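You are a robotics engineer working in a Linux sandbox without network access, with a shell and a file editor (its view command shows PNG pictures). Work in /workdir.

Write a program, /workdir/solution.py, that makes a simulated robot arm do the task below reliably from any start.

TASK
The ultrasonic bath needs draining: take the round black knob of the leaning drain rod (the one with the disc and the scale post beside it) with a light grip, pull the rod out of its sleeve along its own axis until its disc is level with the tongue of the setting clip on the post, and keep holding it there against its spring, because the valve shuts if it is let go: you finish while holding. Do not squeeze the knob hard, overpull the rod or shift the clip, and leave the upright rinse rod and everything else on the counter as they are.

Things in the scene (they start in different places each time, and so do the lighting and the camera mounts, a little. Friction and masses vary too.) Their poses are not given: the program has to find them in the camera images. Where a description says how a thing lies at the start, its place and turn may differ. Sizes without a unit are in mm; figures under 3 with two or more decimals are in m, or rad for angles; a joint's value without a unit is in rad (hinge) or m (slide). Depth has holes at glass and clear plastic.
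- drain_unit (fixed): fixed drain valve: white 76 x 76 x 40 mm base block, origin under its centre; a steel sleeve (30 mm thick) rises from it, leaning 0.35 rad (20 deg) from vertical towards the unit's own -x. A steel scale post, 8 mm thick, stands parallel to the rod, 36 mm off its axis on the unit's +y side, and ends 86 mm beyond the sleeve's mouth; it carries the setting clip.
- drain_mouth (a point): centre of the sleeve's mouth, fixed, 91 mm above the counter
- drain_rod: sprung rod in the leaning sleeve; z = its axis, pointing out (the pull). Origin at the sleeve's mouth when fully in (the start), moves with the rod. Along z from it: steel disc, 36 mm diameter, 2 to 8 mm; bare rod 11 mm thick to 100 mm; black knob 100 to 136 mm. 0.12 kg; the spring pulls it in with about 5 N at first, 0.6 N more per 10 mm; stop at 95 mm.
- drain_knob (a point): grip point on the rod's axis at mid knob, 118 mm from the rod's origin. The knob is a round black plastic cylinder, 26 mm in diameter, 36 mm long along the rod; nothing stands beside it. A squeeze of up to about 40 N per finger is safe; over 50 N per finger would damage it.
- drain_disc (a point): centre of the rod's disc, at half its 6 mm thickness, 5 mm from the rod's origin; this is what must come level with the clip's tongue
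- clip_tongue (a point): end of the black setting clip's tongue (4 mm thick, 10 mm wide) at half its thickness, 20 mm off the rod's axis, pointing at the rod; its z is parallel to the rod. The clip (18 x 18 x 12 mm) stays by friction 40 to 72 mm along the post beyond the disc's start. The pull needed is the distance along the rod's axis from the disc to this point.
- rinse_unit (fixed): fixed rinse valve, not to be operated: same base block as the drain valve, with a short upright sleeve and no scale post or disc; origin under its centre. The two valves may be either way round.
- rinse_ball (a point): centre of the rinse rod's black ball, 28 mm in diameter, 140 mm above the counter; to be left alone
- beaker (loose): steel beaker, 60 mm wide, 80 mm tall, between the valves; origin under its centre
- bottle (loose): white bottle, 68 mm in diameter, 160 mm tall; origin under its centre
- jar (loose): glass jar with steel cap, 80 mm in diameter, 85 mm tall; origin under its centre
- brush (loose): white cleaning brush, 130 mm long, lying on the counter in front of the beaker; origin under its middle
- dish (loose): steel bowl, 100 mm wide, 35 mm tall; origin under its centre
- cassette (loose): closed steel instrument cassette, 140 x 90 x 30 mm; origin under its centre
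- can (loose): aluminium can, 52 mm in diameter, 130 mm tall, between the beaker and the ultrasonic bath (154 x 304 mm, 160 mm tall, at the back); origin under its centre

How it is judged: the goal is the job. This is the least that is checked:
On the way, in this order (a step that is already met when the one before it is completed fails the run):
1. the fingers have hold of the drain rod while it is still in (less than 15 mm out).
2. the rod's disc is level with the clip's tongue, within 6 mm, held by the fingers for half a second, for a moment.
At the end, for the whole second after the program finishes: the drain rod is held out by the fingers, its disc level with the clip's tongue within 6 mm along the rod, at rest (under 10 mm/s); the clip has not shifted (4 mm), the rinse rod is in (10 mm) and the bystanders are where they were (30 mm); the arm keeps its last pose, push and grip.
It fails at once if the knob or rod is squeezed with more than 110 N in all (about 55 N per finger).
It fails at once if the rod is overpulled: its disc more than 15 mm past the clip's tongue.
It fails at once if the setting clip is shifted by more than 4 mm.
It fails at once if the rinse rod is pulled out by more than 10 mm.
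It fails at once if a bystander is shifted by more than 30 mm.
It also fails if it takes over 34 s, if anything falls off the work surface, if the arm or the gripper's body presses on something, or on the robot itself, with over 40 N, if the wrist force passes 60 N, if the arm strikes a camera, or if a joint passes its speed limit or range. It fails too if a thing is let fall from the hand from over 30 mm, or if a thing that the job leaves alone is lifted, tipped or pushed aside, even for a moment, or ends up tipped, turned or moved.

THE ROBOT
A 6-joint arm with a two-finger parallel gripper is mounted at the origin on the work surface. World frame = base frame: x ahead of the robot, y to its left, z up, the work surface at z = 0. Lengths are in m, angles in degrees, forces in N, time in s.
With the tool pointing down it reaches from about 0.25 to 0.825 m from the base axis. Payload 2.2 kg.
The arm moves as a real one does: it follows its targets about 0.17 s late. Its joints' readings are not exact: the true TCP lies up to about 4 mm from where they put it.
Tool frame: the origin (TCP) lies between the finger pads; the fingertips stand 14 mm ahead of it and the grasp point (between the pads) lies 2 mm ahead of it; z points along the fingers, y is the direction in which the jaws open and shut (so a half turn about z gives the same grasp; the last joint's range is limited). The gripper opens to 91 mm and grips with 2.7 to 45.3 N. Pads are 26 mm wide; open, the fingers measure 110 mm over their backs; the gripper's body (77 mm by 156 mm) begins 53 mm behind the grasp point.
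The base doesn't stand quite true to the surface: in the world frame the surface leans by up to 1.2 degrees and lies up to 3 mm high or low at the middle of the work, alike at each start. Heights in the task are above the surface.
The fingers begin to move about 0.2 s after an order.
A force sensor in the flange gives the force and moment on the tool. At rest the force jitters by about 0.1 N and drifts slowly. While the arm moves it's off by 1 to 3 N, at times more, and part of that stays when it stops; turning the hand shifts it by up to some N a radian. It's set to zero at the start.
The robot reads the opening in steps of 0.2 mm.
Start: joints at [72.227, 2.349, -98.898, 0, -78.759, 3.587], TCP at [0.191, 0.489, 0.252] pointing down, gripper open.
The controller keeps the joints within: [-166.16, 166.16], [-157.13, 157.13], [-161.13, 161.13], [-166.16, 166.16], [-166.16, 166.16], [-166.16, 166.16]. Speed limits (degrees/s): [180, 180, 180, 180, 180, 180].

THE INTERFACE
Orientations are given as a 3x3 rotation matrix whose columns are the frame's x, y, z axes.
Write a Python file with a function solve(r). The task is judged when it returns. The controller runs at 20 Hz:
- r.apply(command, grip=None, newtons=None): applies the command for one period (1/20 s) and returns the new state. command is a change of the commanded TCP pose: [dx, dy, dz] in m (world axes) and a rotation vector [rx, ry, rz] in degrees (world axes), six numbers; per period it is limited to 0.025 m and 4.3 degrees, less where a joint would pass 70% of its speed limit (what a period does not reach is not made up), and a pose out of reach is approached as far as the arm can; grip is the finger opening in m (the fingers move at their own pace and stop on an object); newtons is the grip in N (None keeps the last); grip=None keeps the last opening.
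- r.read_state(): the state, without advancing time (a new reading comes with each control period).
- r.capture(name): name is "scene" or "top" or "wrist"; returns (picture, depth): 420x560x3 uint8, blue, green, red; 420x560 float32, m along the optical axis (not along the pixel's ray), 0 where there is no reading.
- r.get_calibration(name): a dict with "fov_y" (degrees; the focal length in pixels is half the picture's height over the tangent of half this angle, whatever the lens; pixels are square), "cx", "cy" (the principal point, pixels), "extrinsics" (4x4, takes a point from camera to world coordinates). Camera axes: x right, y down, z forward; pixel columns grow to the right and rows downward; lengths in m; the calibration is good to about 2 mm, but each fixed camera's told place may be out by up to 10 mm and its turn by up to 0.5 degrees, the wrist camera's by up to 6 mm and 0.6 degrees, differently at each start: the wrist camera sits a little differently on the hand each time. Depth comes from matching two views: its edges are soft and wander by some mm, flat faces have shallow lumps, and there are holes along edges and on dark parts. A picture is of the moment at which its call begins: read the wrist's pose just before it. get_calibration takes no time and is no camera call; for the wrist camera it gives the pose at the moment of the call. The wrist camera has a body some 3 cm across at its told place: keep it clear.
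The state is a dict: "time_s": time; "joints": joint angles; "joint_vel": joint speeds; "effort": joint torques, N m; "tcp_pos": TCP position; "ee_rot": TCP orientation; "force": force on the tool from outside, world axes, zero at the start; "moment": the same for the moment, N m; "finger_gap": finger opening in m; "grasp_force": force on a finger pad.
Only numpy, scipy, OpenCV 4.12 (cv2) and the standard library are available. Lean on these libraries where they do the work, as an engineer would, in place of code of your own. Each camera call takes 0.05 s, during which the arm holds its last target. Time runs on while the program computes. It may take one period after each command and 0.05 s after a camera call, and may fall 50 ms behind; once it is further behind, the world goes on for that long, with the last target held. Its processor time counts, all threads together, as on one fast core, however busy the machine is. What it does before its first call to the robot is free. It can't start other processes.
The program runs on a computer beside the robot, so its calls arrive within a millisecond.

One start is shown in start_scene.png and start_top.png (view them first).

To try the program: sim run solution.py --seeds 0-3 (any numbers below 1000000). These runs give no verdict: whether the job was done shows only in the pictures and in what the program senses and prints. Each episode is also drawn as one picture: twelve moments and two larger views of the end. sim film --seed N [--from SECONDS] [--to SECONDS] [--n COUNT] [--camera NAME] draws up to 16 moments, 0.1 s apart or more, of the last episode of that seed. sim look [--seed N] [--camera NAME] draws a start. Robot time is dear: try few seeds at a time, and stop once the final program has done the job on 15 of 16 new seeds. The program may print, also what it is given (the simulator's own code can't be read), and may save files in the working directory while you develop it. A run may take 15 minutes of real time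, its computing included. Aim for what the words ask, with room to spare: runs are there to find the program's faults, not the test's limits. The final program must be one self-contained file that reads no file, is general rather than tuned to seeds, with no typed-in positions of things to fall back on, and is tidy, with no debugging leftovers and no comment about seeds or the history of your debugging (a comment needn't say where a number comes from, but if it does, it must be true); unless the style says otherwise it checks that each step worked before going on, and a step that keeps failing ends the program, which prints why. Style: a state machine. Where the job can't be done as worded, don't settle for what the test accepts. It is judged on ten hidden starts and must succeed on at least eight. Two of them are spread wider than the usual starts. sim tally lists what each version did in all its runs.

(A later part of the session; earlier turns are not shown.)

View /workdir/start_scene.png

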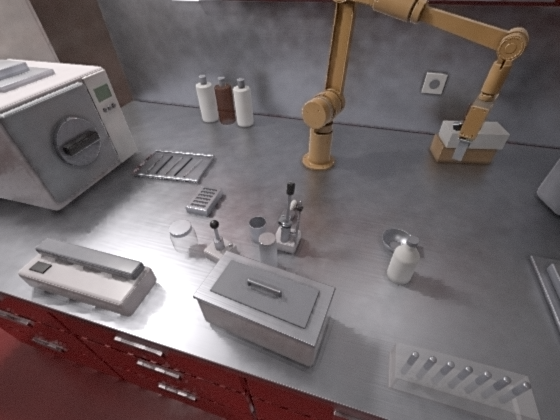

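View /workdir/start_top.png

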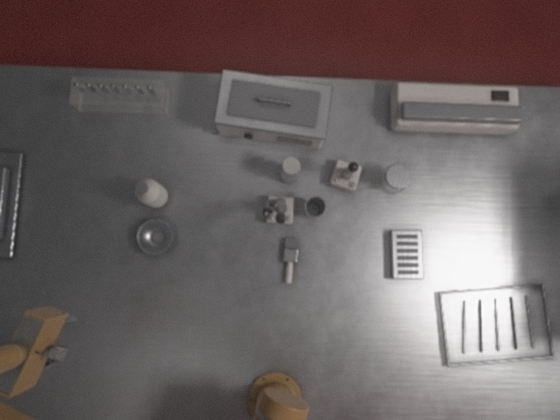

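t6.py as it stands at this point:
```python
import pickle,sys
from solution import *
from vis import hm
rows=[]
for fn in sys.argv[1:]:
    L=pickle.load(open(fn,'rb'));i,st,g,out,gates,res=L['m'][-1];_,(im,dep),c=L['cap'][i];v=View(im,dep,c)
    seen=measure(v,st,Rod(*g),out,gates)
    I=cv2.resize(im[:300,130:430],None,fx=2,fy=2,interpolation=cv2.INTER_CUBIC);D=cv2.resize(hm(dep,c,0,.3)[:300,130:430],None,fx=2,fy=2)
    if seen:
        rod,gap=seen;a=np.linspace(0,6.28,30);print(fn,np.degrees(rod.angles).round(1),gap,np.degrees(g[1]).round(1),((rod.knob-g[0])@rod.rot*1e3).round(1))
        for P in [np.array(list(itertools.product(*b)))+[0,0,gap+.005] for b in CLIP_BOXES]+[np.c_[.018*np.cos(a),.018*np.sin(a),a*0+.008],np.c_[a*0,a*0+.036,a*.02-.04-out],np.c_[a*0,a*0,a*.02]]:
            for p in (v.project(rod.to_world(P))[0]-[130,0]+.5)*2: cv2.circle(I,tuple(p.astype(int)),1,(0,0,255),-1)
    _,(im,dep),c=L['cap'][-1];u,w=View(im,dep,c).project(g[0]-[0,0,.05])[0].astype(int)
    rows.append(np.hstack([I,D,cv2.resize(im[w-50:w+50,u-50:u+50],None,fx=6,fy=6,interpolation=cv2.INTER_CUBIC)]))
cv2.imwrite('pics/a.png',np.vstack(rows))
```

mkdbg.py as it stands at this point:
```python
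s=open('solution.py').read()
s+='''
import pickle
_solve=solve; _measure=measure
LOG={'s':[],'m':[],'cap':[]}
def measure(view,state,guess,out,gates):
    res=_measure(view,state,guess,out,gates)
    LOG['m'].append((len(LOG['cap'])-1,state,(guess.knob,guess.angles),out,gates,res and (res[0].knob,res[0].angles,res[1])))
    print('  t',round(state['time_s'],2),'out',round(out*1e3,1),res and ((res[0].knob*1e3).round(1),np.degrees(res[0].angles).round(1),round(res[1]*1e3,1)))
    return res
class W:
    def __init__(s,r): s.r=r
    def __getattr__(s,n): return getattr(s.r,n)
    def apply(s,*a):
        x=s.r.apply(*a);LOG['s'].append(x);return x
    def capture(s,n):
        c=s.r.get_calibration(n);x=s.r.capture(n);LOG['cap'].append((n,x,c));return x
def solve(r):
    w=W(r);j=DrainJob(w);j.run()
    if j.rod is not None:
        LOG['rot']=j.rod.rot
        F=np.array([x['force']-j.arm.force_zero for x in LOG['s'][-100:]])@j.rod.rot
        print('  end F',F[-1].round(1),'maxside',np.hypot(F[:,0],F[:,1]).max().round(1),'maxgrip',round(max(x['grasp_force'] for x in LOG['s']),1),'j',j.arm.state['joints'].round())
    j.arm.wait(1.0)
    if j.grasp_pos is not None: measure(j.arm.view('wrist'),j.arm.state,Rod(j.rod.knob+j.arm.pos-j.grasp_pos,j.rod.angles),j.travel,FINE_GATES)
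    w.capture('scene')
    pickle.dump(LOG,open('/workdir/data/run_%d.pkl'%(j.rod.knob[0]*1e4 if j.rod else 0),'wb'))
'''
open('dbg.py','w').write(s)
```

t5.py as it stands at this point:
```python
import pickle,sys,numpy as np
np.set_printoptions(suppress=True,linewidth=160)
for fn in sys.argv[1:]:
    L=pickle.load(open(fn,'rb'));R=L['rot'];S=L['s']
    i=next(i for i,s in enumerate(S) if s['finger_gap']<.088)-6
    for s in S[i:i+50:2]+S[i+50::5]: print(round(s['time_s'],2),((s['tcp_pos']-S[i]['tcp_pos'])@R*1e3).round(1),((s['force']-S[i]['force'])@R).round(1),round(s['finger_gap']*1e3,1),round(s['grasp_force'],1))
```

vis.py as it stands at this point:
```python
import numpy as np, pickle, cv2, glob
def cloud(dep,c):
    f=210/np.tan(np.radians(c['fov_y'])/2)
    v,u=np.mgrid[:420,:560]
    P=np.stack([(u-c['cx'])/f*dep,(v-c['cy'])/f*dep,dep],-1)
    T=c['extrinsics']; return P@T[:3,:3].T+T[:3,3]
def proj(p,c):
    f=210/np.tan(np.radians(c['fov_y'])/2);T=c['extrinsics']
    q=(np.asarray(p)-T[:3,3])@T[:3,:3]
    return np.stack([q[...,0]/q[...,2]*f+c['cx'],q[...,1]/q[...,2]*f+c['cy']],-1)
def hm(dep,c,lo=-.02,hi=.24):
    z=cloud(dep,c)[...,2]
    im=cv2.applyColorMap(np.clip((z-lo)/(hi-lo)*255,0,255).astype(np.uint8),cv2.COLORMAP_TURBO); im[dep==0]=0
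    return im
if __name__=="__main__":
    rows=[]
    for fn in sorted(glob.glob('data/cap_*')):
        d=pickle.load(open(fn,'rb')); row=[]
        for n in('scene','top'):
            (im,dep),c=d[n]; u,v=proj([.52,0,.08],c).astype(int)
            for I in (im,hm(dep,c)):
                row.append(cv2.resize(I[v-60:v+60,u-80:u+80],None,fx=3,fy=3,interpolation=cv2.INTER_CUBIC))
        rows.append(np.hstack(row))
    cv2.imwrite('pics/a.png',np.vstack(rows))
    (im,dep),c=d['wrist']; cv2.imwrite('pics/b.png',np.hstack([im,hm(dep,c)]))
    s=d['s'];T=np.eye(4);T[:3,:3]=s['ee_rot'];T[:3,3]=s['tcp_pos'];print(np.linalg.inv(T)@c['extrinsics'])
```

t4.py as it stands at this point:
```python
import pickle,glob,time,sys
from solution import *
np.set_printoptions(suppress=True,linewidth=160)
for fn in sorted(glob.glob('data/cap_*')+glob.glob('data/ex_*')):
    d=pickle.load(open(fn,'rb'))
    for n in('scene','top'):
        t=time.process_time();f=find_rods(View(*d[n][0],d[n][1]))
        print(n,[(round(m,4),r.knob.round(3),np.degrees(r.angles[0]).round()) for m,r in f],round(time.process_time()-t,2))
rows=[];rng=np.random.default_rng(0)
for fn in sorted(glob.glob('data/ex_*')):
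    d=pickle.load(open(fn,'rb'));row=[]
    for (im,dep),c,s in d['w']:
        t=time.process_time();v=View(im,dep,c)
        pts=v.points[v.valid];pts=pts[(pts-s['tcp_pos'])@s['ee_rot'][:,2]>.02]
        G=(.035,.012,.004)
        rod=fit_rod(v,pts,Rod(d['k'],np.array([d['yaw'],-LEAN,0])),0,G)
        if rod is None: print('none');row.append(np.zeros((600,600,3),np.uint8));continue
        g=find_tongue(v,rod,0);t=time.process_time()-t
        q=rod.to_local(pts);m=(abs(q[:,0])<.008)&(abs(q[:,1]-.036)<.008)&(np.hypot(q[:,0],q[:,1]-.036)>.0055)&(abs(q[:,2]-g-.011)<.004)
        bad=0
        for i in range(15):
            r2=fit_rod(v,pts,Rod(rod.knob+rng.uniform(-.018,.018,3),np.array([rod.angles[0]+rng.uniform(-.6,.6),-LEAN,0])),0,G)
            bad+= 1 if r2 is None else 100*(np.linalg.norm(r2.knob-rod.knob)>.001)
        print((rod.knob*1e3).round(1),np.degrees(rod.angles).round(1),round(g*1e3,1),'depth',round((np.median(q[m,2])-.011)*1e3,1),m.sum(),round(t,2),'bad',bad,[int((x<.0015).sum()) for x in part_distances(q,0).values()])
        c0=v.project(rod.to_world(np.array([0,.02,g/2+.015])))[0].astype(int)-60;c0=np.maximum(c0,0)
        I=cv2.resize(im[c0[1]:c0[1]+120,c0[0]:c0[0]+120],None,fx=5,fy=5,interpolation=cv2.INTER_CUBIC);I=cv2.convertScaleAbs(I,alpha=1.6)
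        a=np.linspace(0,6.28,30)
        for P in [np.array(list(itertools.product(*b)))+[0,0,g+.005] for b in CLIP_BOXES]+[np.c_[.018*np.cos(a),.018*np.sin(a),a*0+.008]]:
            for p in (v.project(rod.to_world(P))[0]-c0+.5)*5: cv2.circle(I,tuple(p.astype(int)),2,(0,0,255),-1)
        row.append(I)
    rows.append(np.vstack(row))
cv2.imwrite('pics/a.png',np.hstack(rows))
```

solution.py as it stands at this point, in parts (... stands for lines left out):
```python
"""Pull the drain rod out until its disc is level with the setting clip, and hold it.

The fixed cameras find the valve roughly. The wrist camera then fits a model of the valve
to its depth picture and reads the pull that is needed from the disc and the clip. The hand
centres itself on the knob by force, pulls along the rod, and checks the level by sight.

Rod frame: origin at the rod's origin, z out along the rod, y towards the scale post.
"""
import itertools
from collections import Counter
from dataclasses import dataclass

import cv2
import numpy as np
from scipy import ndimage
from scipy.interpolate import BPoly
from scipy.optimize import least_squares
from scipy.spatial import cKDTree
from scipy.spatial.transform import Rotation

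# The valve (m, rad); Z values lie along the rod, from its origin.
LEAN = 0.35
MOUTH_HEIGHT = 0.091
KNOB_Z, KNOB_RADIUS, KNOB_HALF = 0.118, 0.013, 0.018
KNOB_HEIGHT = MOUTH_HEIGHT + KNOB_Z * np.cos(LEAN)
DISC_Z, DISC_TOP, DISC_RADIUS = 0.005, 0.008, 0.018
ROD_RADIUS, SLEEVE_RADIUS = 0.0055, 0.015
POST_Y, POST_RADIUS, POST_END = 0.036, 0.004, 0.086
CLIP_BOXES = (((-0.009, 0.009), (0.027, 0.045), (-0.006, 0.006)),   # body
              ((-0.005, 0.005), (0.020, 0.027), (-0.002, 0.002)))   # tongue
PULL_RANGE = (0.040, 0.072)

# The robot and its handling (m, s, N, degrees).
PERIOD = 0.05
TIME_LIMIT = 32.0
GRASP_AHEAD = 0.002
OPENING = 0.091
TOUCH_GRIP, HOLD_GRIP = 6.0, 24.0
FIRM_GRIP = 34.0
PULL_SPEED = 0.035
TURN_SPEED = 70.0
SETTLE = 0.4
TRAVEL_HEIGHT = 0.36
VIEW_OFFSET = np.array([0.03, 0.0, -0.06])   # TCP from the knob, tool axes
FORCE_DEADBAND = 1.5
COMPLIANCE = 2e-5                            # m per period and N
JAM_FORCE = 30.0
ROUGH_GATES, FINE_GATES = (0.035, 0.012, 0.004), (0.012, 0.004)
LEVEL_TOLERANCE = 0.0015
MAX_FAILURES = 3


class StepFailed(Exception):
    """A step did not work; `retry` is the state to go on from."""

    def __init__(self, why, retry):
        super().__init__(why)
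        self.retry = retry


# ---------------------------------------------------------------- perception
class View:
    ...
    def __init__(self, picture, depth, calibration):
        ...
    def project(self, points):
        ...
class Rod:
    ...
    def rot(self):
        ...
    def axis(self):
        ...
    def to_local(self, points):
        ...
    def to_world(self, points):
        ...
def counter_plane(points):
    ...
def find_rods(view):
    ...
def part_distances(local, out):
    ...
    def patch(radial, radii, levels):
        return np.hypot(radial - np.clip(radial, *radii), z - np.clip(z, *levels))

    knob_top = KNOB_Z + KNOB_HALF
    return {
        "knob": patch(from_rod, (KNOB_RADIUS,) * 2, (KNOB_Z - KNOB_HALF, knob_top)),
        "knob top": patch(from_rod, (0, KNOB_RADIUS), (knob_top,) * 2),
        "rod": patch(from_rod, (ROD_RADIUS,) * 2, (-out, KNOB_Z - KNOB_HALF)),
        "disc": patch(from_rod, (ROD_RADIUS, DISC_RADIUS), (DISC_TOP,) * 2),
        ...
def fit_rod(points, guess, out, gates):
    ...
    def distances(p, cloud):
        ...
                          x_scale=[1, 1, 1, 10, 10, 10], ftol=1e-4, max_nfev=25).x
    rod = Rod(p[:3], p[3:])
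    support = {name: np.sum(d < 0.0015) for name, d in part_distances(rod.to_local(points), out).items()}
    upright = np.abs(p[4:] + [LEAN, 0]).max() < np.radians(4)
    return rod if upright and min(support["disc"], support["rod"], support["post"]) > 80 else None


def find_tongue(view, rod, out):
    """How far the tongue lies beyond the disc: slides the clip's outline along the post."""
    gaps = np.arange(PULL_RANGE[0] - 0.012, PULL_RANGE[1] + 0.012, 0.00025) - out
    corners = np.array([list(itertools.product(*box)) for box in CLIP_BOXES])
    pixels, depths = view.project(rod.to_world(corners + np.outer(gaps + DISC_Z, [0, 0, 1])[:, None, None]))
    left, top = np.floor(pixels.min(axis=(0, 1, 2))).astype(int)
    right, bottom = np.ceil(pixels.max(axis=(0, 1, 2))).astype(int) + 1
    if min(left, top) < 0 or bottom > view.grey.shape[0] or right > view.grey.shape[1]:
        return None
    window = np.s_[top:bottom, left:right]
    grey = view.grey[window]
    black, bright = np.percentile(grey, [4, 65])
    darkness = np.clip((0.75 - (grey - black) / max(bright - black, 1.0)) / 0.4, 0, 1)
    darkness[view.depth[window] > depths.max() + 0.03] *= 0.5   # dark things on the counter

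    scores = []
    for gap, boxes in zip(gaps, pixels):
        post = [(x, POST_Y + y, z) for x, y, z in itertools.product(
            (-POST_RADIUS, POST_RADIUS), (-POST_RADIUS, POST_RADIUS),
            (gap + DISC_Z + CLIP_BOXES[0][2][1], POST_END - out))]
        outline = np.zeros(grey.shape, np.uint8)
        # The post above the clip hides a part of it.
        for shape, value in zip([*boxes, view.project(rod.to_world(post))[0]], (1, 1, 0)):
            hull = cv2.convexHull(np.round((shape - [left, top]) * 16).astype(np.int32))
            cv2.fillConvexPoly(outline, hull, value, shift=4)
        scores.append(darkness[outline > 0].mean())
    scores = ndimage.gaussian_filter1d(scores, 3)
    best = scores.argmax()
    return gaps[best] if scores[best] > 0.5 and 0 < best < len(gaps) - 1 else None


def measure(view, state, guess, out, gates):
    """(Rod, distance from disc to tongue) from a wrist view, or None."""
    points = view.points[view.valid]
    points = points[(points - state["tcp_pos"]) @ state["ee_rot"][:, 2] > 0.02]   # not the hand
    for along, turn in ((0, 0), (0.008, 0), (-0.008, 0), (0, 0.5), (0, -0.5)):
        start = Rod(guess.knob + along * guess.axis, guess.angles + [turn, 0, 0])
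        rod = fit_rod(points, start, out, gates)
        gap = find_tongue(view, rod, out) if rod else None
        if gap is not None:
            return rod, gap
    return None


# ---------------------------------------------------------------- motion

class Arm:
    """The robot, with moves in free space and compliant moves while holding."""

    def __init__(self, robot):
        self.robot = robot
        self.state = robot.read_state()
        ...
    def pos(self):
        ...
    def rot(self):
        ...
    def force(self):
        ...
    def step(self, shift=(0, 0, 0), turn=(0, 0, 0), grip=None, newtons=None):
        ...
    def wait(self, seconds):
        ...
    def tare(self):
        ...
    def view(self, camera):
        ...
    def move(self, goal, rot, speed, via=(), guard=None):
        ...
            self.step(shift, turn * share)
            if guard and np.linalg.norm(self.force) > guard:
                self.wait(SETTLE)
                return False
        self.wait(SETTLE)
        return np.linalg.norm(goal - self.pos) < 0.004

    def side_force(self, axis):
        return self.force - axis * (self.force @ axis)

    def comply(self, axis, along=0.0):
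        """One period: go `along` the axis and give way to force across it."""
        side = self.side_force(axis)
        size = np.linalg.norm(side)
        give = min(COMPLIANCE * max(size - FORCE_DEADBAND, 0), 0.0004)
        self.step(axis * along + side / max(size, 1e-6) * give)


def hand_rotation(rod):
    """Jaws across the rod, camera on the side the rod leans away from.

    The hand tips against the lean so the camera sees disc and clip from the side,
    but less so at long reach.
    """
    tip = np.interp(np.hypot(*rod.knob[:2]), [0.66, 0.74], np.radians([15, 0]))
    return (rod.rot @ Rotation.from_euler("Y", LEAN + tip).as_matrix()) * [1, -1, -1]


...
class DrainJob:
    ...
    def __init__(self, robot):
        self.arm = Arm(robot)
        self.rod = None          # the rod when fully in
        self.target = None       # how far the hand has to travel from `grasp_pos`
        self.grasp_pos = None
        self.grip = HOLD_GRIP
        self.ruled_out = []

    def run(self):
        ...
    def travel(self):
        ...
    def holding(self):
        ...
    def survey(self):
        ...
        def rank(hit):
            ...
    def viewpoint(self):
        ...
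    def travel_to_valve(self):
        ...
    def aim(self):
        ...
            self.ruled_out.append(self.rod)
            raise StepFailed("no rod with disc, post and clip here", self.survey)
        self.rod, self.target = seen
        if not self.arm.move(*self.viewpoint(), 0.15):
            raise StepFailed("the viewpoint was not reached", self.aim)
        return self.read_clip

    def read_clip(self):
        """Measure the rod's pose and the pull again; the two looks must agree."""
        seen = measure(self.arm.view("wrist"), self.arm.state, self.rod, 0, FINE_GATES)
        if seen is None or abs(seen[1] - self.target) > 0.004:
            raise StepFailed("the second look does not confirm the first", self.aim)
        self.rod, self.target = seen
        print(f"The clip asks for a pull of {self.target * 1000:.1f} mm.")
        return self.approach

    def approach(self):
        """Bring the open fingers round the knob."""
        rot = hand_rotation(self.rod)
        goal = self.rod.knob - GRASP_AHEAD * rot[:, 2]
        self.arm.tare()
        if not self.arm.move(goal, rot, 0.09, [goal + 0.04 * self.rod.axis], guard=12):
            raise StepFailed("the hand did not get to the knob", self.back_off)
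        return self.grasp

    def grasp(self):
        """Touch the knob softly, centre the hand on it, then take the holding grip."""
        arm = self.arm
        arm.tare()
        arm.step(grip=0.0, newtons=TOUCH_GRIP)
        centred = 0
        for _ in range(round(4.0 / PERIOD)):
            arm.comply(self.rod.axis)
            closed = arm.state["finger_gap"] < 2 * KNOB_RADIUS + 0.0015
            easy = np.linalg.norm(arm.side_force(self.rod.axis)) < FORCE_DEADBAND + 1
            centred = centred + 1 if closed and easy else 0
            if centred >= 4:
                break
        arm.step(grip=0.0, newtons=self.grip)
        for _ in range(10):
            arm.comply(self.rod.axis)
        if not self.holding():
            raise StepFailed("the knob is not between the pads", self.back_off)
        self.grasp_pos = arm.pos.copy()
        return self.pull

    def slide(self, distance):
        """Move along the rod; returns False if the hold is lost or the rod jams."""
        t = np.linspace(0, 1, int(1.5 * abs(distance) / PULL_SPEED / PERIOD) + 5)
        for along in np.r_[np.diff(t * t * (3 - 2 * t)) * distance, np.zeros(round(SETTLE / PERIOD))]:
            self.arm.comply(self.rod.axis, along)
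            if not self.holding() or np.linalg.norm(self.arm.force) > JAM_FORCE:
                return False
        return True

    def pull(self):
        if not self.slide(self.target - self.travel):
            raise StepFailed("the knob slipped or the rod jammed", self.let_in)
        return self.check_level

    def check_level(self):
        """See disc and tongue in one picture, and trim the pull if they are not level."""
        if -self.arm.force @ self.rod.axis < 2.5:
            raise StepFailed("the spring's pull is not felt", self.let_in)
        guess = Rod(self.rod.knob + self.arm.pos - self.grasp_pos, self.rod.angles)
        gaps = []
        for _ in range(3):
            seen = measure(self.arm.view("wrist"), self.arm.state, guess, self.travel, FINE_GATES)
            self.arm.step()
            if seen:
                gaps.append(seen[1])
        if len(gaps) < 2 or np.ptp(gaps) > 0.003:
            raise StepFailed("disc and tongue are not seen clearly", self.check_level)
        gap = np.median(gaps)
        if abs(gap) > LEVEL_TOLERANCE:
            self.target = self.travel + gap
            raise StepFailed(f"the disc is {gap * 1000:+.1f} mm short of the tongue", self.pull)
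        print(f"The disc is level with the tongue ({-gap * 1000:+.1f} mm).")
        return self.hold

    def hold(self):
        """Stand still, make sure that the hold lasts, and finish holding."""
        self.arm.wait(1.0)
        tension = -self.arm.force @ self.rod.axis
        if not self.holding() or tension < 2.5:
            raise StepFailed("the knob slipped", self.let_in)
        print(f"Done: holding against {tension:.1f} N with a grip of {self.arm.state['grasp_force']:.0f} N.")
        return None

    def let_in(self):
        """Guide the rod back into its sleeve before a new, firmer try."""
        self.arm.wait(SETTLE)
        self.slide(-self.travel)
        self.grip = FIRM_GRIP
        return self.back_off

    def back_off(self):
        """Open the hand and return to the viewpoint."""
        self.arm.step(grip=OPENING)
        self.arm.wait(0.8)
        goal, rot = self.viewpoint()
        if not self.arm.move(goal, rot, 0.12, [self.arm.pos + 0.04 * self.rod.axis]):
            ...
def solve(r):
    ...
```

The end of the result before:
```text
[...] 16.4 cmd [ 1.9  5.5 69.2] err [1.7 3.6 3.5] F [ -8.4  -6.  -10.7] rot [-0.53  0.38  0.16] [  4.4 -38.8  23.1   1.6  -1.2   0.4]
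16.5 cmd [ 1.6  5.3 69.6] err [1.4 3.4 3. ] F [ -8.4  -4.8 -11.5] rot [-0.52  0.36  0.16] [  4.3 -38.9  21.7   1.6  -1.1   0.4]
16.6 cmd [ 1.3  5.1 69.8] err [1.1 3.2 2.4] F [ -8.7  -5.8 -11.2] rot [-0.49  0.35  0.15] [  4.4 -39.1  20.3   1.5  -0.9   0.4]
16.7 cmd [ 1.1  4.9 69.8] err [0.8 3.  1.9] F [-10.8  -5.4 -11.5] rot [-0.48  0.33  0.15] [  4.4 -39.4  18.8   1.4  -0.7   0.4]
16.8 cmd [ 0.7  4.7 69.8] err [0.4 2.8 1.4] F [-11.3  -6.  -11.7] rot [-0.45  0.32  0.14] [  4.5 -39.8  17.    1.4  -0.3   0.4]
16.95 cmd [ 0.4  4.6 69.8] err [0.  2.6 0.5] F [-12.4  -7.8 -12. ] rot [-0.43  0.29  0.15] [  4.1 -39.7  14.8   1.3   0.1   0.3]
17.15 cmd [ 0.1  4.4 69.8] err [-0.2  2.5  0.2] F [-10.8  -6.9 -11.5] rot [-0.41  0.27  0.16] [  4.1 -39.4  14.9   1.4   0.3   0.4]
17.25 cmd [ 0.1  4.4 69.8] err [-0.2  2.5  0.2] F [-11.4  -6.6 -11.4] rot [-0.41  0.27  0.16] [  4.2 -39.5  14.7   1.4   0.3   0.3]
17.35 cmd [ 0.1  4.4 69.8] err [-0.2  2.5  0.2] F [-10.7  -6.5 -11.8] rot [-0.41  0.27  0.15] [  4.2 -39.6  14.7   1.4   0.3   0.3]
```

```bash
cd /workdir; cat > t9.py <<'E'
import pickle,sys,glob
from solution import *
np.set_printoptions(suppress=True,linewidth=160)
def go(v,st):
    q=(v.points[v.valid]-st['tcp_pos'])@st['ee_rot']
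    o=[]
    for sg in(-1,1):
        m=(abs(q[:,0])<.008)&(abs(q[:,2])<.008)&(abs(sg*q[:,1]-st['finger_gap']/2)<.012)
        o.append(np.median(q[m,1]));print(m.sum(),(np.percentile(q[m,1],[10,50,90])*1e3).round(1),end=' ')
    print('mid',round(np.mean(o)*1e3,2),'gap',round((o[1]-o[0])*1e3,1))
for fn in glob.glob('data/run_*'):
    L=pickle.load(open(fn,'rb'));print(fn)
    for i,st,g,out,gates,res in L['m'][:2]:
        _,(im,dep),c=L['cap'][i];go(View(im,dep,c),st)
    S=L['s'];k=next(i for i,s in enumerate(S) if s['finger_gap']<.088)
    print('gripped at',((S[k+40]['tcp_pos']-res[0])@S[k+40]['ee_rot']*1e3).round(1))
for fn in glob.glob('data/ex_*'):
    for (im,dep),c,s in pickle.load(open(fn,'rb'))['w'][:2]: go(View(im,dep,c),s)
E
python3 t9.py
```

```text
data/run_5503.pkl
389 [-48.8 -48.4 -48. ] 631 [41.8 42.4 43. ] mid -2.98 gap 90.8
378 [-48.9 -48.5 -48.1] 651 [41.7 42.6 43.1] mid -2.97 gap 91.2
gripped at [ 0.4  3.  -1.2]
data/run_6329.pkl
326 [-43.7 -42.9 -42.5] 684 [47.8 48.3 48.9] mid 2.7 gap 91.3
303 [-43.7 -42.9 -42.5] 704 [48.  48.5 49. ] mid 2.81 gap 91.4
gripped at [ 0.2 -1.5 -1.9]
298 [-45.1 -44.7 -44.3] 571 [46.  46.5 47. ] mid 0.9 gap 91.2
316 [-44.9 -44.3 -43.9] 570 [46.1 46.7 47.2] mid 1.18 gap 91.1
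367 [-44.9 -44.6 -44.2] 590 [45.8 46.2 46.7] mid 0.83 gap 90.8
341 [-44.8 -44.5 -44.1] 589 [45.9 46.4 46.9] mid 0.98 gap 90.9
255 [-43.6 -43.3 -43. ] 576 [47.3 47.8 48.2] mid 2.22 gap 91.1
294 [-43.7 -43.2 -42.7] 620 [47.7 48.1 48.5] mid 2.44 gap 91.4
316 [-43.4 -43.  -42.7] 690 [48.  48.5 49.1] mid 2.74 gap 91.5
272 [-43.5 -43.  -42.7] 681 [48.1 48.6 49.1] mid 2.82 gap 91.6
```

```bash
cd /workdir; python3 - <<'E'
s=open('solution.py').read()
def rep(a,b):
    global s
    assert s.count(a)==1,a
    s=s.replace(a,b)
def between(a,b,new):
    global s
    i=s.index(a);j=s.index(b,i);s=s[:i]+new+s[j:]
rep('''The hand
centres itself on the knob by force, pulls along the rod, and checks the level by sight.''','''The hand
grips the knob, pulls along the rod while giving way sideways, and checks the level by sight.''')
rep("ROD_RADIUS, SLEEVE_RADIUS = 0.0055, 0.015","ROD_RADIUS, STEM_RADIUS, SLEEVE_RADIUS = 0.0055, 0.010, 0.015   # the stem is below the disc")
rep('''(-out, KNOB_Z - KNOB_HALF)),
''','''(DISC_TOP, KNOB_Z - KNOB_HALF)),
        "stem": patch(from_rod, (STEM_RADIUS,) * 2, (-out, 0)),
''')
rep('''# ---------------------------------------------------------------- motion
''','''def jaw_offset(view, state):
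    """Where along the tool's y the wrist camera sees the middle between the open pads, or None."""
    x, y, z = ((view.points[view.valid] - state["tcp_pos"]) @ state["ee_rot"]).T
    pads = [y[(np.abs(x) < 0.008) & (np.abs(z) < 0.008) & (np.abs(side * y - state["finger_gap"] / 2) < 0.012)]
            for side in (-1, 1)]
    if min(map(len, pads)) < 30:
        return None
    return np.mean([np.median(pad) for pad in pads])


# ---------------------------------------------------------------- motion
''')
between("    def side_force","\n\ndef hand_rotation",'''    def comply(self, axis, along=0.0):
        """One period: go `along` the axis and give way to force across it."""
        side = self.force - axis * (self.force @ axis)
        size = np.linalg.norm(side)
        give = min(COMPLIANCE * max(size - FORCE_DEADBAND, 0), 0.0003)
        self.step(axis * along + side / max(size, 1e-6) * give)
''')
between("    def read_clip","    def check_level",'''    def read_clip(self):
        """Measure the rod's pose and the pull again; the two looks must agree."""
        view = self.arm.view("wrist")
        seen = measure(view, self.arm.state, self.rod, 0, FINE_GATES)
        if seen is None or abs(seen[1] - self.target) > 0.004:
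            raise StepFailed("the second look does not confirm the first", self.aim)
        self.rod, self.target = seen
        self.jaw_offset = jaw_offset(view, self.arm.state)
        if self.jaw_offset is None:
            raise StepFailed("the finger pads are not seen", self.read_clip)
        print(f"The clip asks for a pull of {self.target * 1000:.1f} mm.")
        return self.approach

    def approach(self):
        """Bring the open fingers round the knob."""
        rot = hand_rotation(self.rod)
        goal = self.rod.knob - rot @ [0, self.jaw_offset, GRASP_AHEAD]
        self.arm.tare()
        if not self.arm.move(goal, rot, 0.09, [goal + 0.04 * self.rod.axis], guard=12):
            raise StepFailed("the hand did not get to the knob", self.back_off)
        return self.grasp

    def grasp(self):
        """Close softly on the knob, then take the holding grip."""
        arm = self.arm
        arm.tare()
        arm.step(grip=0.0, newtons=TOUCH_GRIP)
        for _ in range(round(2.5 / PERIOD)):
            arm.comply(self.rod.axis)
            if arm.state["finger_gap"] < 2 * KNOB_RADIUS + 0.002:
                break
        arm.step(grip=0.0, newtons=self.grip)
        arm.wait(SETTLE)
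        if not self.holding():
            raise StepFailed("the knob is not between the pads", self.back_off)
        self.grasp_pos = arm.pos.copy()
        return self.pull

    def slide_to(self, travel):
        """Servo the hand's measured travel along the rod, as the arm gives under load.

        Returns False if the hold is lost, the rod jams or the hand does not get there.
        """
        speed, arrived = 0.0, 0
        for _ in range(round(7.0 / PERIOD)):
            error = travel - self.travel
            arrived = arrived + 1 if abs(error) < 0.0008 else 0
            if arrived >= 6:
                return True
            limit = min(abs(speed) + 0.004, PULL_SPEED)
            speed = 0.0 if arrived else np.clip(PULL_GAIN * error + 0.002 * np.sign(error), -limit, limit)
            self.arm.comply(self.rod.axis, speed * PERIOD)
            if not self.holding() or np.linalg.norm(self.arm.force) > JAM_FORCE:
                return False
        return False

    def pull(self):
        """Pull the rod out to the measured setting."""
        if not self.slide_to(self.target):
            raise StepFailed("the knob slipped or the rod jammed", self.let_in)
        return self.check_level

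''')
between("    def hold(","    def let_in",'''    def hold(self):
        """Stand still, make sure that the hold lasts, and finish holding."""
        start = self.travel
        for _ in range(round(HOLD_WATCH / PERIOD)):
            self.arm.step()
            if not self.holding():
                raise StepFailed("the knob slipped", self.let_in)
            if abs(self.travel - start) > 0.001:
                raise StepFailed("the arm is not at rest", self.pull)
        gap = self.see_gap()
        if gap is None or abs(gap) > LEVEL_TOLERANCE + 0.001:
            raise StepFailed("the level did not last", self.check_level)
        print(f"Done: holding the disc {-gap * 1000:+.1f} mm from the tongue, "
              f"with a grip of {self.arm.state['grasp_force']:.0f} N.")
        return None

''')
between("    def check_level","    def hold(",'''    def see_gap(self):
        """Distance from the held rod's disc to the tongue, from three wrist pictures, or None."""
        guess = Rod(self.rod.knob + self.arm.pos - self.grasp_pos, self.rod.angles)
        gaps = []
        for _ in range(3):
            seen = measure(self.arm.view("wrist"), self.arm.state, guess, self.travel, FINE_GATES)
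            self.arm.step()
            if seen:
                gaps.append(seen[1])
        return np.median(gaps) if len(gaps) >= 2 and np.ptp(gaps) < 0.003 else None

    def check_level(self):
        """See disc and tongue together, and trim the pull if they are not level."""
        if -self.arm.force @ self.rod.axis < 2.5:
            raise StepFailed("the spring's pull is not felt", self.let_in)
        gap = self.see_gap()
        if gap is None or abs(gap) > MAX_TRIM:
            raise StepFailed("the disc is not seen beside the tongue", self.check_level)
        if abs(gap) > LEVEL_TOLERANCE:
            self.target = self.travel + gap
            raise StepFailed(f"the disc is {-gap * 1000:+.1f} mm from the tongue", self.pull)
        return self.hold

''')
rep("self.slide(-self.travel)","self.slide_to(0.0)")
rep("        self.grasp_pos = None\n","        self.grasp_pos = None\n        self.jaw_offset = None\n")
between("TOUCH_GRIP, HOLD","\n\nclass StepFailed",'''TOUCH_GRIP, HOLD_GRIP, FIRM_GRIP = 6.0, 22.0, 32.0
TURN_SPEED = 70.0
SETTLE = 0.4
TRAVEL_HEIGHT = 0.36
VIEW_OFFSET = np.array([0.03, 0.0, -0.06])   # TCP from the knob, tool axes
PULL_SPEED = 0.03
PULL_GAIN = 1.4                              # 1/s
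COMPLIANCE = 2e-5                            # m per period and N
FORCE_DEADBAND = 3.5
JAM_FORCE = 35.0
LEVEL_TOLERANCE = 0.002
MAX_TRIM = 0.012
HOLD_WATCH = 1.5
MAX_FAILURES = 3

# How near the model a point must lie to enter each round of a fit (m).
ROUGH_GATES, FINE_GATES = (0.035, 0.012, 0.004), (0.012, 0.004)
''')
open('solution.py','w').write(s)
E
python3 t6.py data/run_* data/stiff*; mkdir -p old; mv data/run_* data/stiff* old; python3 mkdbg.py;  sim run dbg.py --seeds 0-2; python3 t5.py data/run_* | awk 'NR%2==0'
```

```text
data/run_5503.pkl [ 24.8 -20.4   0.9] -0.0014056503896228492 [ 24.5 -20.7   1. ] [0.2 0.5 0.3]
data/run_6329.pkl [-29.8 -19.4   1.6] -0.0014502746616915085 [-29.1 -19.6   1.4] [-0.2 -1.4  0.3]
data/stiff_6329.pkl [-29.1 -19.5   1.4] 0.00033115930970752105 [-29.1 -19.6   1.4] [ 0.3 -1.2  0.5]
seed 0: ran (18.2 s)
  peaks (forces smoothed over 0.04 s; joint_speed as a share of its limit): {'wrist_N': 14.71, 'joint_speed': 0.22}
  printed:
      t 5.1 out 0.0 (array([633. ,  41.2, 199.9]), array([-28.3, -19.8,   0.9]), np.float64(69.5))
      t 6.1 out 0.0 (array([632.9,  39.9, 199.8]), array([-29.2, -19.6,   1.4]), np.float64(69.8))
    The clip asks for a pull of 69.8 mm.
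      t 13.7 out 69.7 (array([611.5,  48.5, 265.9]), array([-29.3, -19.4,   1.5]), np.float64(-1.2))
      t 13.8 out 69.7 (array([611.7,  48.5, 265.8]), array([-29.6, -19.3,   1.6]), np.float64(-0.7))
      t 13.9 out 69.7 (array([611.3,  48.5, 265.9]), array([-29.3, -19.4,   1.5]), np.float64(-1.2))
      t 15.5 out 69.7 (array([611.5,  48.6, 265.8]), array([-29.2, -19.4,   1.4]), np.float64(-1.2))
      t 15.6 out 69.7 (array([611.5,  48.3, 265.8]), array([-29.4, -19.4,   1.6]), np.float64(-0.9))
      t 15.7 out 69.7 (array([611.5,  48.6, 265.9]), array([-29.5, -19.4,   1.5]), np.float64(-1.2))
    Done: holding the disc +1.2 mm from the tongue, with a grip of 22 N.
      end F [  2.8   2.1 -11.3] maxside 12.3 maxgrip 22.0 j [  3.  25. -71.   9. -97.  32.]
      t 16.8 out 69.7 (array([611.4,  48.3, 266. ]), array([-29.2, -19.4,   1.5]), np.float64(-1.2))
seed 1: ran (17.35 s)
  peaks (forces smoothed over 0.04 s; joint_speed as a share of its limit): {'wrist_N': 15.88, 'joint_speed': 0.22}
  printed:
      t 5.1 out 0.0 (array([ 549.6, -110.2,  196.9]), array([ 24.4, -20.5,   1.1]), np.float64(41.5))
      t 6.2 out 0.0 (array([ 550.3, -109.4,  196.8]), array([ 24.5, -20.7,   1. ]), np.float64(41.0))
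    The clip asks for a pull of 41.0 mm.
      t 12.85 out 40.8 (array([ 537.9, -116.3,  235.4]), array([ 24.7, -20.4,   1. ]), np.float64(-0.3))
      t 12.95 out 40.9 (array([ 538. , -116.7,  235.5]), array([ 24.4, -20.4,   1.3]), np.float64(-0.6))
      t 13.05 out 40.9 (array([ 537.9, -116.3,  235.5]), array([ 24.8, -20.5,   0.9]), np.float64(-0.4))
      t 14.65 out 40.9 (array([ 538.1, -116.3,  235.5]), array([ 24.6, -20.3,   1. ]), np.float64(-0.7))
      t 14.75 out 40.9 (array([ 537.9, -116.2,  235.5]), array([ 24.3, -20.4,   1. ]), np.float64(-0.4))
      t 14.85 out 40.9 (array([ 537.8, -115.9,  235.6]), array([ 24.6, -20.4,   0.8]), np.float64(-0.2))
    Done: holding the disc +0.4 mm from the tongue, with a grip of 22 N.
      end F [ 3.3 -3.4 -8.7] maxside 14.4 maxgrip 22.1 j [ -6.  16. -87.  -6. -90. -30.]
      t 15.95 out 40.9 (array([ 538. , -116.4,  235.4]), array([ 24.6, -20.4,   1. ]), np.float64(-0.4))
seed 2: ran (17.87 s, 0.12 s of it while the program computed)
  peaks (forces smoothed over 0.04 s; joint_speed as a share of its limit): {'wrist_N': 13.59, 'joint_speed': 0.22}
  printed:
      t 3.45 out 0.0 (array([488.6, 239.9, 202.5]), array([-25.3, -20. ,   0.9]), np.float64(63.3))
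      t 4.9 out 0.0 (array([488. , 242.4, 202.5]), array([-24.7, -19.8,   0.6]), np.float64(60.5))
    The clip asks for a pull of 60.5 mm.
      t 12.32 out 60.3 (array([468.8, 248.8, 259.8]), array([-24.9, -19.6,   0.7]), np.float64(2.0))
      t 12.43 out 60.3 (array([469. , 248.8, 259.8]), array([-24.7, -19.5,   0.5]), np.float64(2.2))
      t 12.53 out 60.3 (array([468.8, 248.8, 259.9]), array([-24.9, -19.6,   0.6]), np.float64(2.2))
    'check_level' failed: the disc is -2.2 mm from the tongue.
      t 13.38 out 62.4 (array([468.1, 249. , 262. ]), array([-25.2, -19.6,   0.9]), np.float64(-0.4))
      t 13.47 out 62.4 (array([468.1, 249.1, 261.9]), array([-24.7, -19.6,   0.6]), np.float64(-0.6))
      t 13.57 out 62.4 (array([468.2, 249.3, 261.8]), array([-25.2, -19.6,   0.7]), np.float64(-0.4))
      t 15.18 out 62.4 (array([468.1, 248.9, 261.8]), array([-24.6, -19.6,   0.7]), np.float64(-0.7))
      t 15.28 out 62.4 (array([468.2, 249.1, 261.7]), array([-24.7, -19.6,   0.6]), np.float64(-0.7))
      t 15.38 out 62.4 (array([468.2, 249. , 261.9]), array([-24.9, -19.5,   0.6]), np.float64(-0.4))
    Done: holding the disc +0.7 mm from the tongue, with a grip of 22 N.
      end F [  1.5   2.7 -11.3] maxside 9.9 maxgrip 22.2 j [ 25.  10. -89.  12. -90.  49.]
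      t 16.48 out 62.4 (array([468.1, 249. , 262. ]), array([-24.9, -19.5,   0.7]), np.float64(-0.7))
seed 0 drawn, picture: /workdir/pics/film_14_0.png
seed 1 drawn, picture: /workdir/pics/film_14_1.png
seed 2 drawn, picture: /workdir/pics/film_14_2.png
3 run
7.72 [ 0.2 -0.2 -0.1] [ 0.3 -0.1 -0.6] 91.3 0.0
7.92 [ 0.4 -0.4 -0.2] [ 0.   0.1 -0.6] 84.4 0.0
8.12 [ 0.4 -0.4 -0.2] [ 0.5  0.3 -0.3] 62.8 0.0
8.32 [ 0.5 -0.4 -0.2] [ 0.3  0.2 -0.4] 40.6 0.0
8.53 [ 0.5 -1.  -0.3] [-0.4 -5.6  6. ] 25.7 22.0
8.72 [ 0.5 -1.  -0.3] [-0.8 -5.6  6.6] 25.7 22.0
8.93 [ 0.5 -1.  -0.3] [-0.9 -5.8  6.7] 25.7 22.0
9.12 [ 0.5 -1.  -0.3] [-0.6 -5.7  6.6] 25.7 22.0
9.32 [ 0.4 -1.  -0.3] [ 1.1 -3.1  3.9] 25.7 22.0
9.53 [ 0.5 -1.2  2.9] [-1.   5.8 -8.1] 25.7 22.0
9.72 [ 0.5 -1.3  8.6] [ 3.8  9.  -8.1] 25.7 22.0
9.93 [ 0.5 -1.4 13.6] [ 4.7  9.2 -8.9] 25.7 22.0
10.12 [ 0.5 -1.4 19.3] [ 5.4  8.3 -9.4] 25.7 22.0
10.62 [ 0.6 -1.5 33.6] [  3.9   6.2 -10.1] 25.7 22.0
11.12 [ 0.7 -1.6 47.7] [ 3.   4.6 -9.7] 25.7 22.1
11.62 [ 0.8 -1.7 56.2] [  2.3   4.3 -11.5] 25.7 22.1
12.12 [ 0.8 -1.7 59.6] [  2.7   3.5 -11.5] 25.7 22.2
12.78 [ 0.8 -1.7 60.1] [  2.5   3.7 -11.5] 25.7 22.2
13.28 [ 0.9 -1.8 62. ] [  1.9   3.2 -10.8] 25.7 22.2
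13.93 [ 0.9 -1.8 62.1] [  2.    3.2 -11.4] 25.7 22.2
14.43 [ 0.9 -1.8 62.1] [  1.9   2.9 -11.3] 25.7 22.2
14.93 [ 0.9 -1.8 62.1] [  1.7   2.8 -11.5] 25.7 22.2
15.57 [ 0.9 -1.8 62.1] [  1.6   3.  -11.3] 25.7 22.2
16.07 [ 0.9 -1.8 62.1] [  1.8   3.1 -11. ] 25.7 22.2
8.75 [0. 0. 0.] [0. 0. 0.] 91.3 0.0
8.95 [ 0.3  0.4 -0.1] [-0.3  0.3  0. ] 91.3 0.0
9.15 [ 0.3  0.5 -0.2] [ 0.   0.1 -0. ] 73.9 0.0
9.35 [ 0.3  0.5 -0.2] [-0.4 -0.   0.1] 51.7 0.0
9.55 [ 0.3  0.5 -0.2] [-0.2  0.2 -0.1] 29.5 0.0
9.75 [ 0.3  0.5 -0.2] [-0.2 -1.2 -0. ] 25.7 22.0
9.95 [ 0.3  0.5 -0.2] [-0.5 -0.9 -0.2] 25.7 22.0
10.15 [ 0.3  0.5 -0.2] [-0.3 -1.  -0.3] 25.7 22.0
10.35 [ 0.3  0.5 -0.2] [-0.6 -1.1 -0. ] 25.7 22.0
10.55 [0.3 0.5 0.7] [-0.5 -6.  -7.6] 25.7 22.0
10.75 [0.4 0.5 6.6] [ 1.  -8.6 -8.2] 25.7 22.0
10.95 [ 0.3  0.5 11.7] [ 5.  -9.1 -8.2] 25.7 22.0
11.15 [ 0.3  0.5 16.5] [  8.6 -11.1  -9.5] 25.7 22.0
11.5 [ 0.4  0.3 26.3] [ 6.9 -9.3 -9.1] 25.7 22.0
12.0 [ 0.5  0.2 35.8] [  4.7  -7.5 -10.1] 25.7 22.0
12.5 [ 0.5  0.1 39.7] [ 3.7 -4.1 -8.9] 25.7 22.0
13.15 [ 0.5  0.  40.8] [ 2.7 -3.2 -8.7] 25.7 22.1
13.65 [ 0.5  0.  40.8] [ 3.2 -3.1 -8.8] 25.7 22.1
14.15 [ 0.5  0.  40.8] [ 3.  -3.2 -8.9] 25.7 22.1
14.65 [ 0.5  0.  40.8] [ 2.8 -3.5 -8.6] 25.7 22.1
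15.3 [ 0.5  0.  40.8] [ 2.5 -2.9 -8.9] 25.7 22.1
15.8 [ 0.5  0.  40.8] [ 3.  -3.2 -9.1] 25.7 22.1
8.8 [ 0.2 -0.3 -0.1] [ 0.1  0.2 -0.2] 91.3 0.0
9.0 [ 0.3 -0.5 -0.1] [-0.2  0.1 -0.1] 84.4 0.0
9.2 [ 0.3 -0.5 -0.2] [-0.3  0.  -0.2] 62.8 0.0
9.4 [ 0.3 -0.5 -0.2] [ 0.1  0.1 -0.3] 40.6 0.0
9.6 [ 0.4 -1.6 -0.3] [-2.7 -5.   8.3] 25.7 22.0
9.8 [ 0.4 -1.6 -0.3] [-3.1 -4.9  8.1] 25.7 22.0
10.0 [ 0.4 -1.6 -0.3] [-2.7 -5.2  8.3] 25.7 22.0
10.2 [ 0.4 -1.6 -0.3] [-2.8 -5.3  8.4] 25.7 22.0
10.4 [ 0.3 -1.7 -0.3] [-0.8 -3.3  5.7] 25.7 22.0
10.6 [ 0.3 -1.8  2.7] [ 1.8  3.5 -7.1] 25.7 22.0
10.8 [ 0.4 -1.8 11.3] [ 1.5  2.6 -7.5] 25.7 22.0
11.0 [ 0.4 -1.8 17.2] [ 2.8  4.5 -9.7] 25.7 22.0
11.2 [ 0.4 -1.8 22.6] [ 3.4  5.  -9.4] 25.7 22.0
11.7 [ 0.3 -1.8 35.9] [ 8.8  6.8 -9.6] 25.7 22.0
12.2 [ 0.4 -1.7 50.2] [  6.6   4.8 -10.4] 25.7 22.0
12.7 [ 0.5 -1.6 62.3] [  4.8   3.7 -11.3] 25.7 22.0
13.2 [ 0.6 -1.6 67.6] [  4.2   3.  -11. ] 25.7 22.0
13.7 [ 0.6 -1.6 69.4] [  3.1   2.1 -11.4] 25.7 22.0
14.35 [ 0.6 -1.6 69.4] [  3.1   1.9 -11.1] 25.7 22.0
14.85 [ 0.6 -1.6 69.4] [  3.1   1.8 -11.2] 25.7 22.0
15.35 [ 0.6 -1.6 69.4] [  3.1   1.8 -11. ] 25.7 22.0
16.0 [ 0.6 -1.6 69.4] [  3.2   2.1 -11.3] 25.7 22.0
16.5 [ 0.6 -1.6 69.4] [  2.8   2.1 -11.5] 25.7 22.0
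```

```bash
cd /workdir; cat > t10.py <<'E'
import pickle,sys,glob
from solution import *
from vis import hm
T=[]
for fn in sys.argv[1:]:
    L=pickle.load(open(fn,'rb'));row=[];txt=[]
    for i,st,g,out,gates,res in L['m'][:2]+L['m'][-1:]:
        _,(im,dep),c=L['cap'][i];v=View(im,dep,c);seen=measure(v,st,Rod(*g),out,gates)
        if not seen: txt.append('none');row.append(cv2.resize(im,(300,300)));continue
        rod,g=seen;q=rod.to_local(v.points[v.valid]);m=(abs(q[:,0])<.008)&(abs(q[:,1]-.036)<.008)&(np.hypot(q[:,0],q[:,1]-.036)>.0055)&(abs(q[:,2]-g-.011)<.004)
        txt.append('%.1f (depth %.1f n%d)'%((g+out)*1e3,(np.median(q[m,2])-.011+out)*1e3,m.sum()))
        c0=np.maximum(v.project(rod.to_world(np.array([0,.026,g+.005])))[0].astype(int)-50,0)
        I=cv2.resize(im[c0[1]:c0[1]+100,c0[0]:c0[0]+100],(300,300),interpolation=cv2.INTER_CUBIC);I=cv2.convertScaleAbs(I,alpha=1.5);a=np.linspace(0,6.28,30)
        for P in [np.array(list(itertools.product(*b)))+[0,0,g+.005] for b in CLIP_BOXES]+[np.c_[.018*np.cos(a),.018*np.sin(a),a*0+.008]]:
            for p in (v.project(rod.to_world(P))[0]-c0+.5)*3: cv2.circle(I,tuple(p.astype(int)),1,(0,0,255),-1)
        row.append(I)
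    print(fn,txt);T.append(np.hstack(row))
if len(T)%2:T.append(T[0]*0)
cv2.imwrite('pics/a.png',np.vstack([np.hstack(T[i:i+2]) for i in range(0,len(T),2)]))
E
python3 t10.py data/run_*
```

View /workdir/pics/a.png

```text
data/run_4880.pkl ['63.3 (depth 60.9 n189)', '60.5 (depth 60.9 n141)', '61.8 (depth 60.7 n327)']
data/run_5503.pkl ['41.5 (depth 40.6 n189)', '41.0 (depth 40.1 n203)', '40.5 (depth 40.6 n324)']
data/run_6328.pkl ['69.5 (depth 70.2 n140)', '69.8 (depth 69.8 n200)', '68.5 (depth 69.5 n340)']
```

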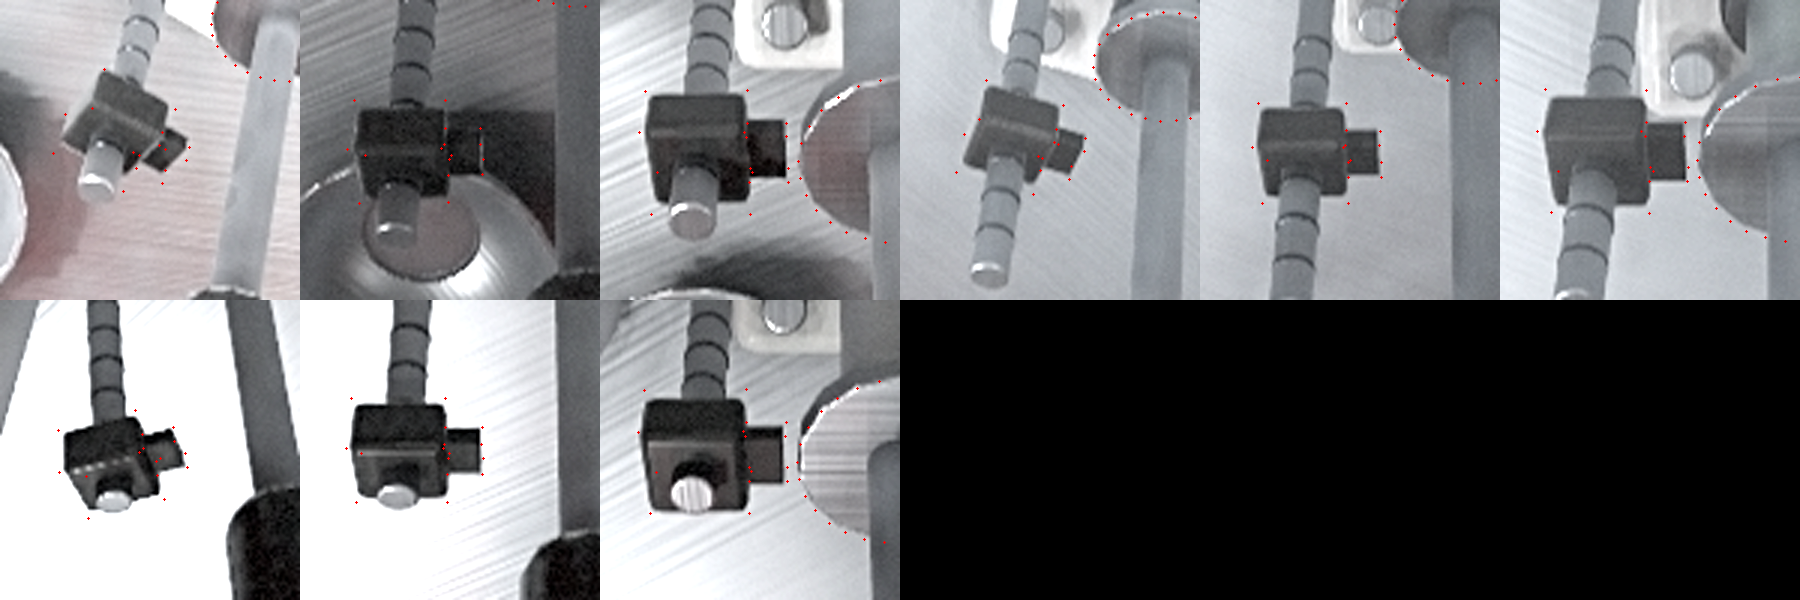

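```bash
cd /workdir; python3 - <<'E'
s=open('solution.py').read()
def rep(a,b):
    global s
    assert s.count(a)==1,a
    s=s.replace(a,b)
rep('''def find_tongue(view, rod, out):
    """How far the tongue lies beyond the disc: slides the clip's outline along the post."""
    gaps = np.arange(PULL_RANGE[0] - 0.012, PULL_RANGE[1] + 0.012, 0.00025) - out
''','''def gap_from_depth(points, rod, out):
    """How far the tongue lies beyond the disc, from the clip's top face round the post, or None."""
    x, y, z = rod.to_local(points).T
    face = (np.abs(x) < 0.008) & (np.abs(y - POST_Y) < 0.008) & (np.hypot(x, y - POST_Y) > 0.0055)
    levels = z[face] - CLIP_HALF - DISC_Z
    gaps = PULLS - out
    counts = np.sum(np.abs(levels - gaps[:, None]) < 0.0015, axis=1)
    best = gaps[counts.argmax()]
    if counts.max() < max(40, 1.5 * counts[np.abs(gaps - best) > 0.012].max()):
        return None
    return np.median(levels[np.abs(levels - best) < 0.003])


def gap_from_outline(view, rod, out):
    """The same from the clip's dark outline, for when it leaves holes in the depth."""
    gaps = PULLS - out
''')
rep('''        gap = find_tongue(view, rod, out) if rod else None
        if gap is not None:''','''        if rod is None:
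            continue
        gap = gap_from_depth(points, rod, out)
        if gap is None:
            gap = gap_from_outline(view, rod, out)
        if gap is not None:''')
rep("CLIP_BOXES[0][2][1]","CLIP_HALF")
rep('''CLIP_BOXES = (((-0.009, 0.009), (0.027, 0.045), (-0.006, 0.006)),   # body
              ((-0.005, 0.005), (0.020, 0.027), (-0.002, 0.002)))   # tongue
PULL_RANGE = (0.040, 0.072)
''','''CLIP_HALF = 0.006
CLIP_BOXES = (((-0.009, 0.009), (0.027, 0.045), (-CLIP_HALF, CLIP_HALF)),   # body
              ((-0.005, 0.005), (0.020, 0.027), (-0.002, 0.002)))           # tongue
PULLS = np.arange(0.030, 0.082, 0.00025)   # settings searched: the clip's range and a margin
''')
rep("LEVEL_TOLERANCE = 0.002","LEVEL_TOLERANCE = 0.0015")
rep("LEVEL_TOLERANCE + 0.001","2 * LEVEL_TOLERANCE")
open('solution.py','w').write(s)
E
cat > t11.py <<'E'
import pickle,sys,glob
from solution import *
rng=np.random.default_rng(0)
items=[]
for fn in glob.glob('data/ex_*'):
    d=pickle.load(open(fn,'rb'))
    for (im,dep),c,s in d['w']: items.append((fn,View(im,dep,c),s,Rod(d['k'],np.array([d['yaw'],-LEAN,0])),0,ROUGH_GATES))
for fn in glob.glob('data/run_*'):
    L=pickle.load(open(fn,'rb'))
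    for i,st,g,out,gates,res in L['m'][:2]+L['m'][-1:]:
        _,(im,dep),c=L['cap'][i];items.append((fn,View(im,dep,c),st,Rod(*g),out,gates))
f=lambda g,out:None if g is None else round(float(g+out)*1e3,1)
for fn,v,st,g,out,gates in items:
    rod,gap=measure(v,st,g,out,gates);P=v.points[v.valid]
    x,y,z=rod.to_local(P).T
    face = (np.abs(x) < 0.008) & (np.abs(y - POST_Y) < 0.008) & (np.hypot(x, y - POST_Y) > 0.0055)
    c=np.sum(np.abs(z[face]-.011-(PULLS-out)[:,None])<.0015,1)
    bad=0
    if gates==ROUGH_GATES:
      for i in range(8):
        r2=measure(v,st,Rod(rod.knob+rng.uniform(-.018,.018,3),np.array([rod.angles[0]+rng.uniform(-.6,.6),-LEAN,0])),0,gates)
        bad+= 1 if r2 is None else 100*(np.linalg.norm(r2[0].knob-rod.knob)>.001)
    q=rod.to_local(v.points);v.depth=v.depth.copy();hole=(v.grey<70)&(np.abs(q[...,1]-.033)<.02);v.valid=v.valid&~hole;v.depth[hole]=0
    r3=measure(v,st,g,out,gates)
    print(fn,f(gap_from_depth(P,rod,out),out),f(gap_from_outline(v,rod,out),out),c.max(),c[abs(PULLS-out-gap)>.012].max(),'bad',bad,'holed',r3 and f(r3[1],out))
E
OMP_NUM_THREADS=1 python3 t11.py
```

```text
data/ex_4790.pkl 43.5 44.5 128 18 bad 0 holed 44.3
data/ex_4790.pkl 42.9 44.8 153 14 bad 1 holed 44.3
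data/ex_4790.pkl 43.3 44.5 119 20 bad 1 holed 43.0
data/ex_5486.pkl 57.3 58.0 163 18 bad 0 holed 58.0
data/ex_5486.pkl 57.2 57.8 203 30 bad 0 holed 57.5
data/ex_5486.pkl 56.9 58.0 133 33 bad 0 holed 58.0
data/ex_5855.pkl 72.0 71.0 170 28 bad 0 holed 70.5
data/ex_5855.pkl 71.4 71.0 174 24 bad 0 holed 70.8
data/ex_5855.pkl 70.7 71.5 143 32 bad 1 holed 70.9
data/ex_5195.pkl 44.1 44.5 141 14 bad 0 holed 44.0
data/ex_5195.pkl 43.7 44.3 156 18 bad 0 holed 44.3
data/ex_5195.pkl 43.3 44.5 134 29 bad 1 holed 44.5
data/run_6328.pkl 70.3 69.5 114 16 bad 2 holed 69.3
data/run_6328.pkl 69.8 69.8 170 27 bad 0 holed 69.8
data/run_6328.pkl 69.6 68.5 304 23 bad 0 holed 67.8
data/run_5503.pkl 40.6 41.5 165 6 bad 1 holed 41.8
data/run_5503.pkl 40.1 41.0 172 6 bad 0 holed 40.8
data/run_5503.pkl 40.7 40.8 274 9 bad 0 holed 40.3
data/run_4880.pkl 60.7 63.3 184 22 bad 0 holed 62.8
data/run_4880.pkl 61.0 60.3 105 26 bad 0 holed 60.3
data/run_4880.pkl 60.6 61.8 285 25 bad 0 holed 61.5
```

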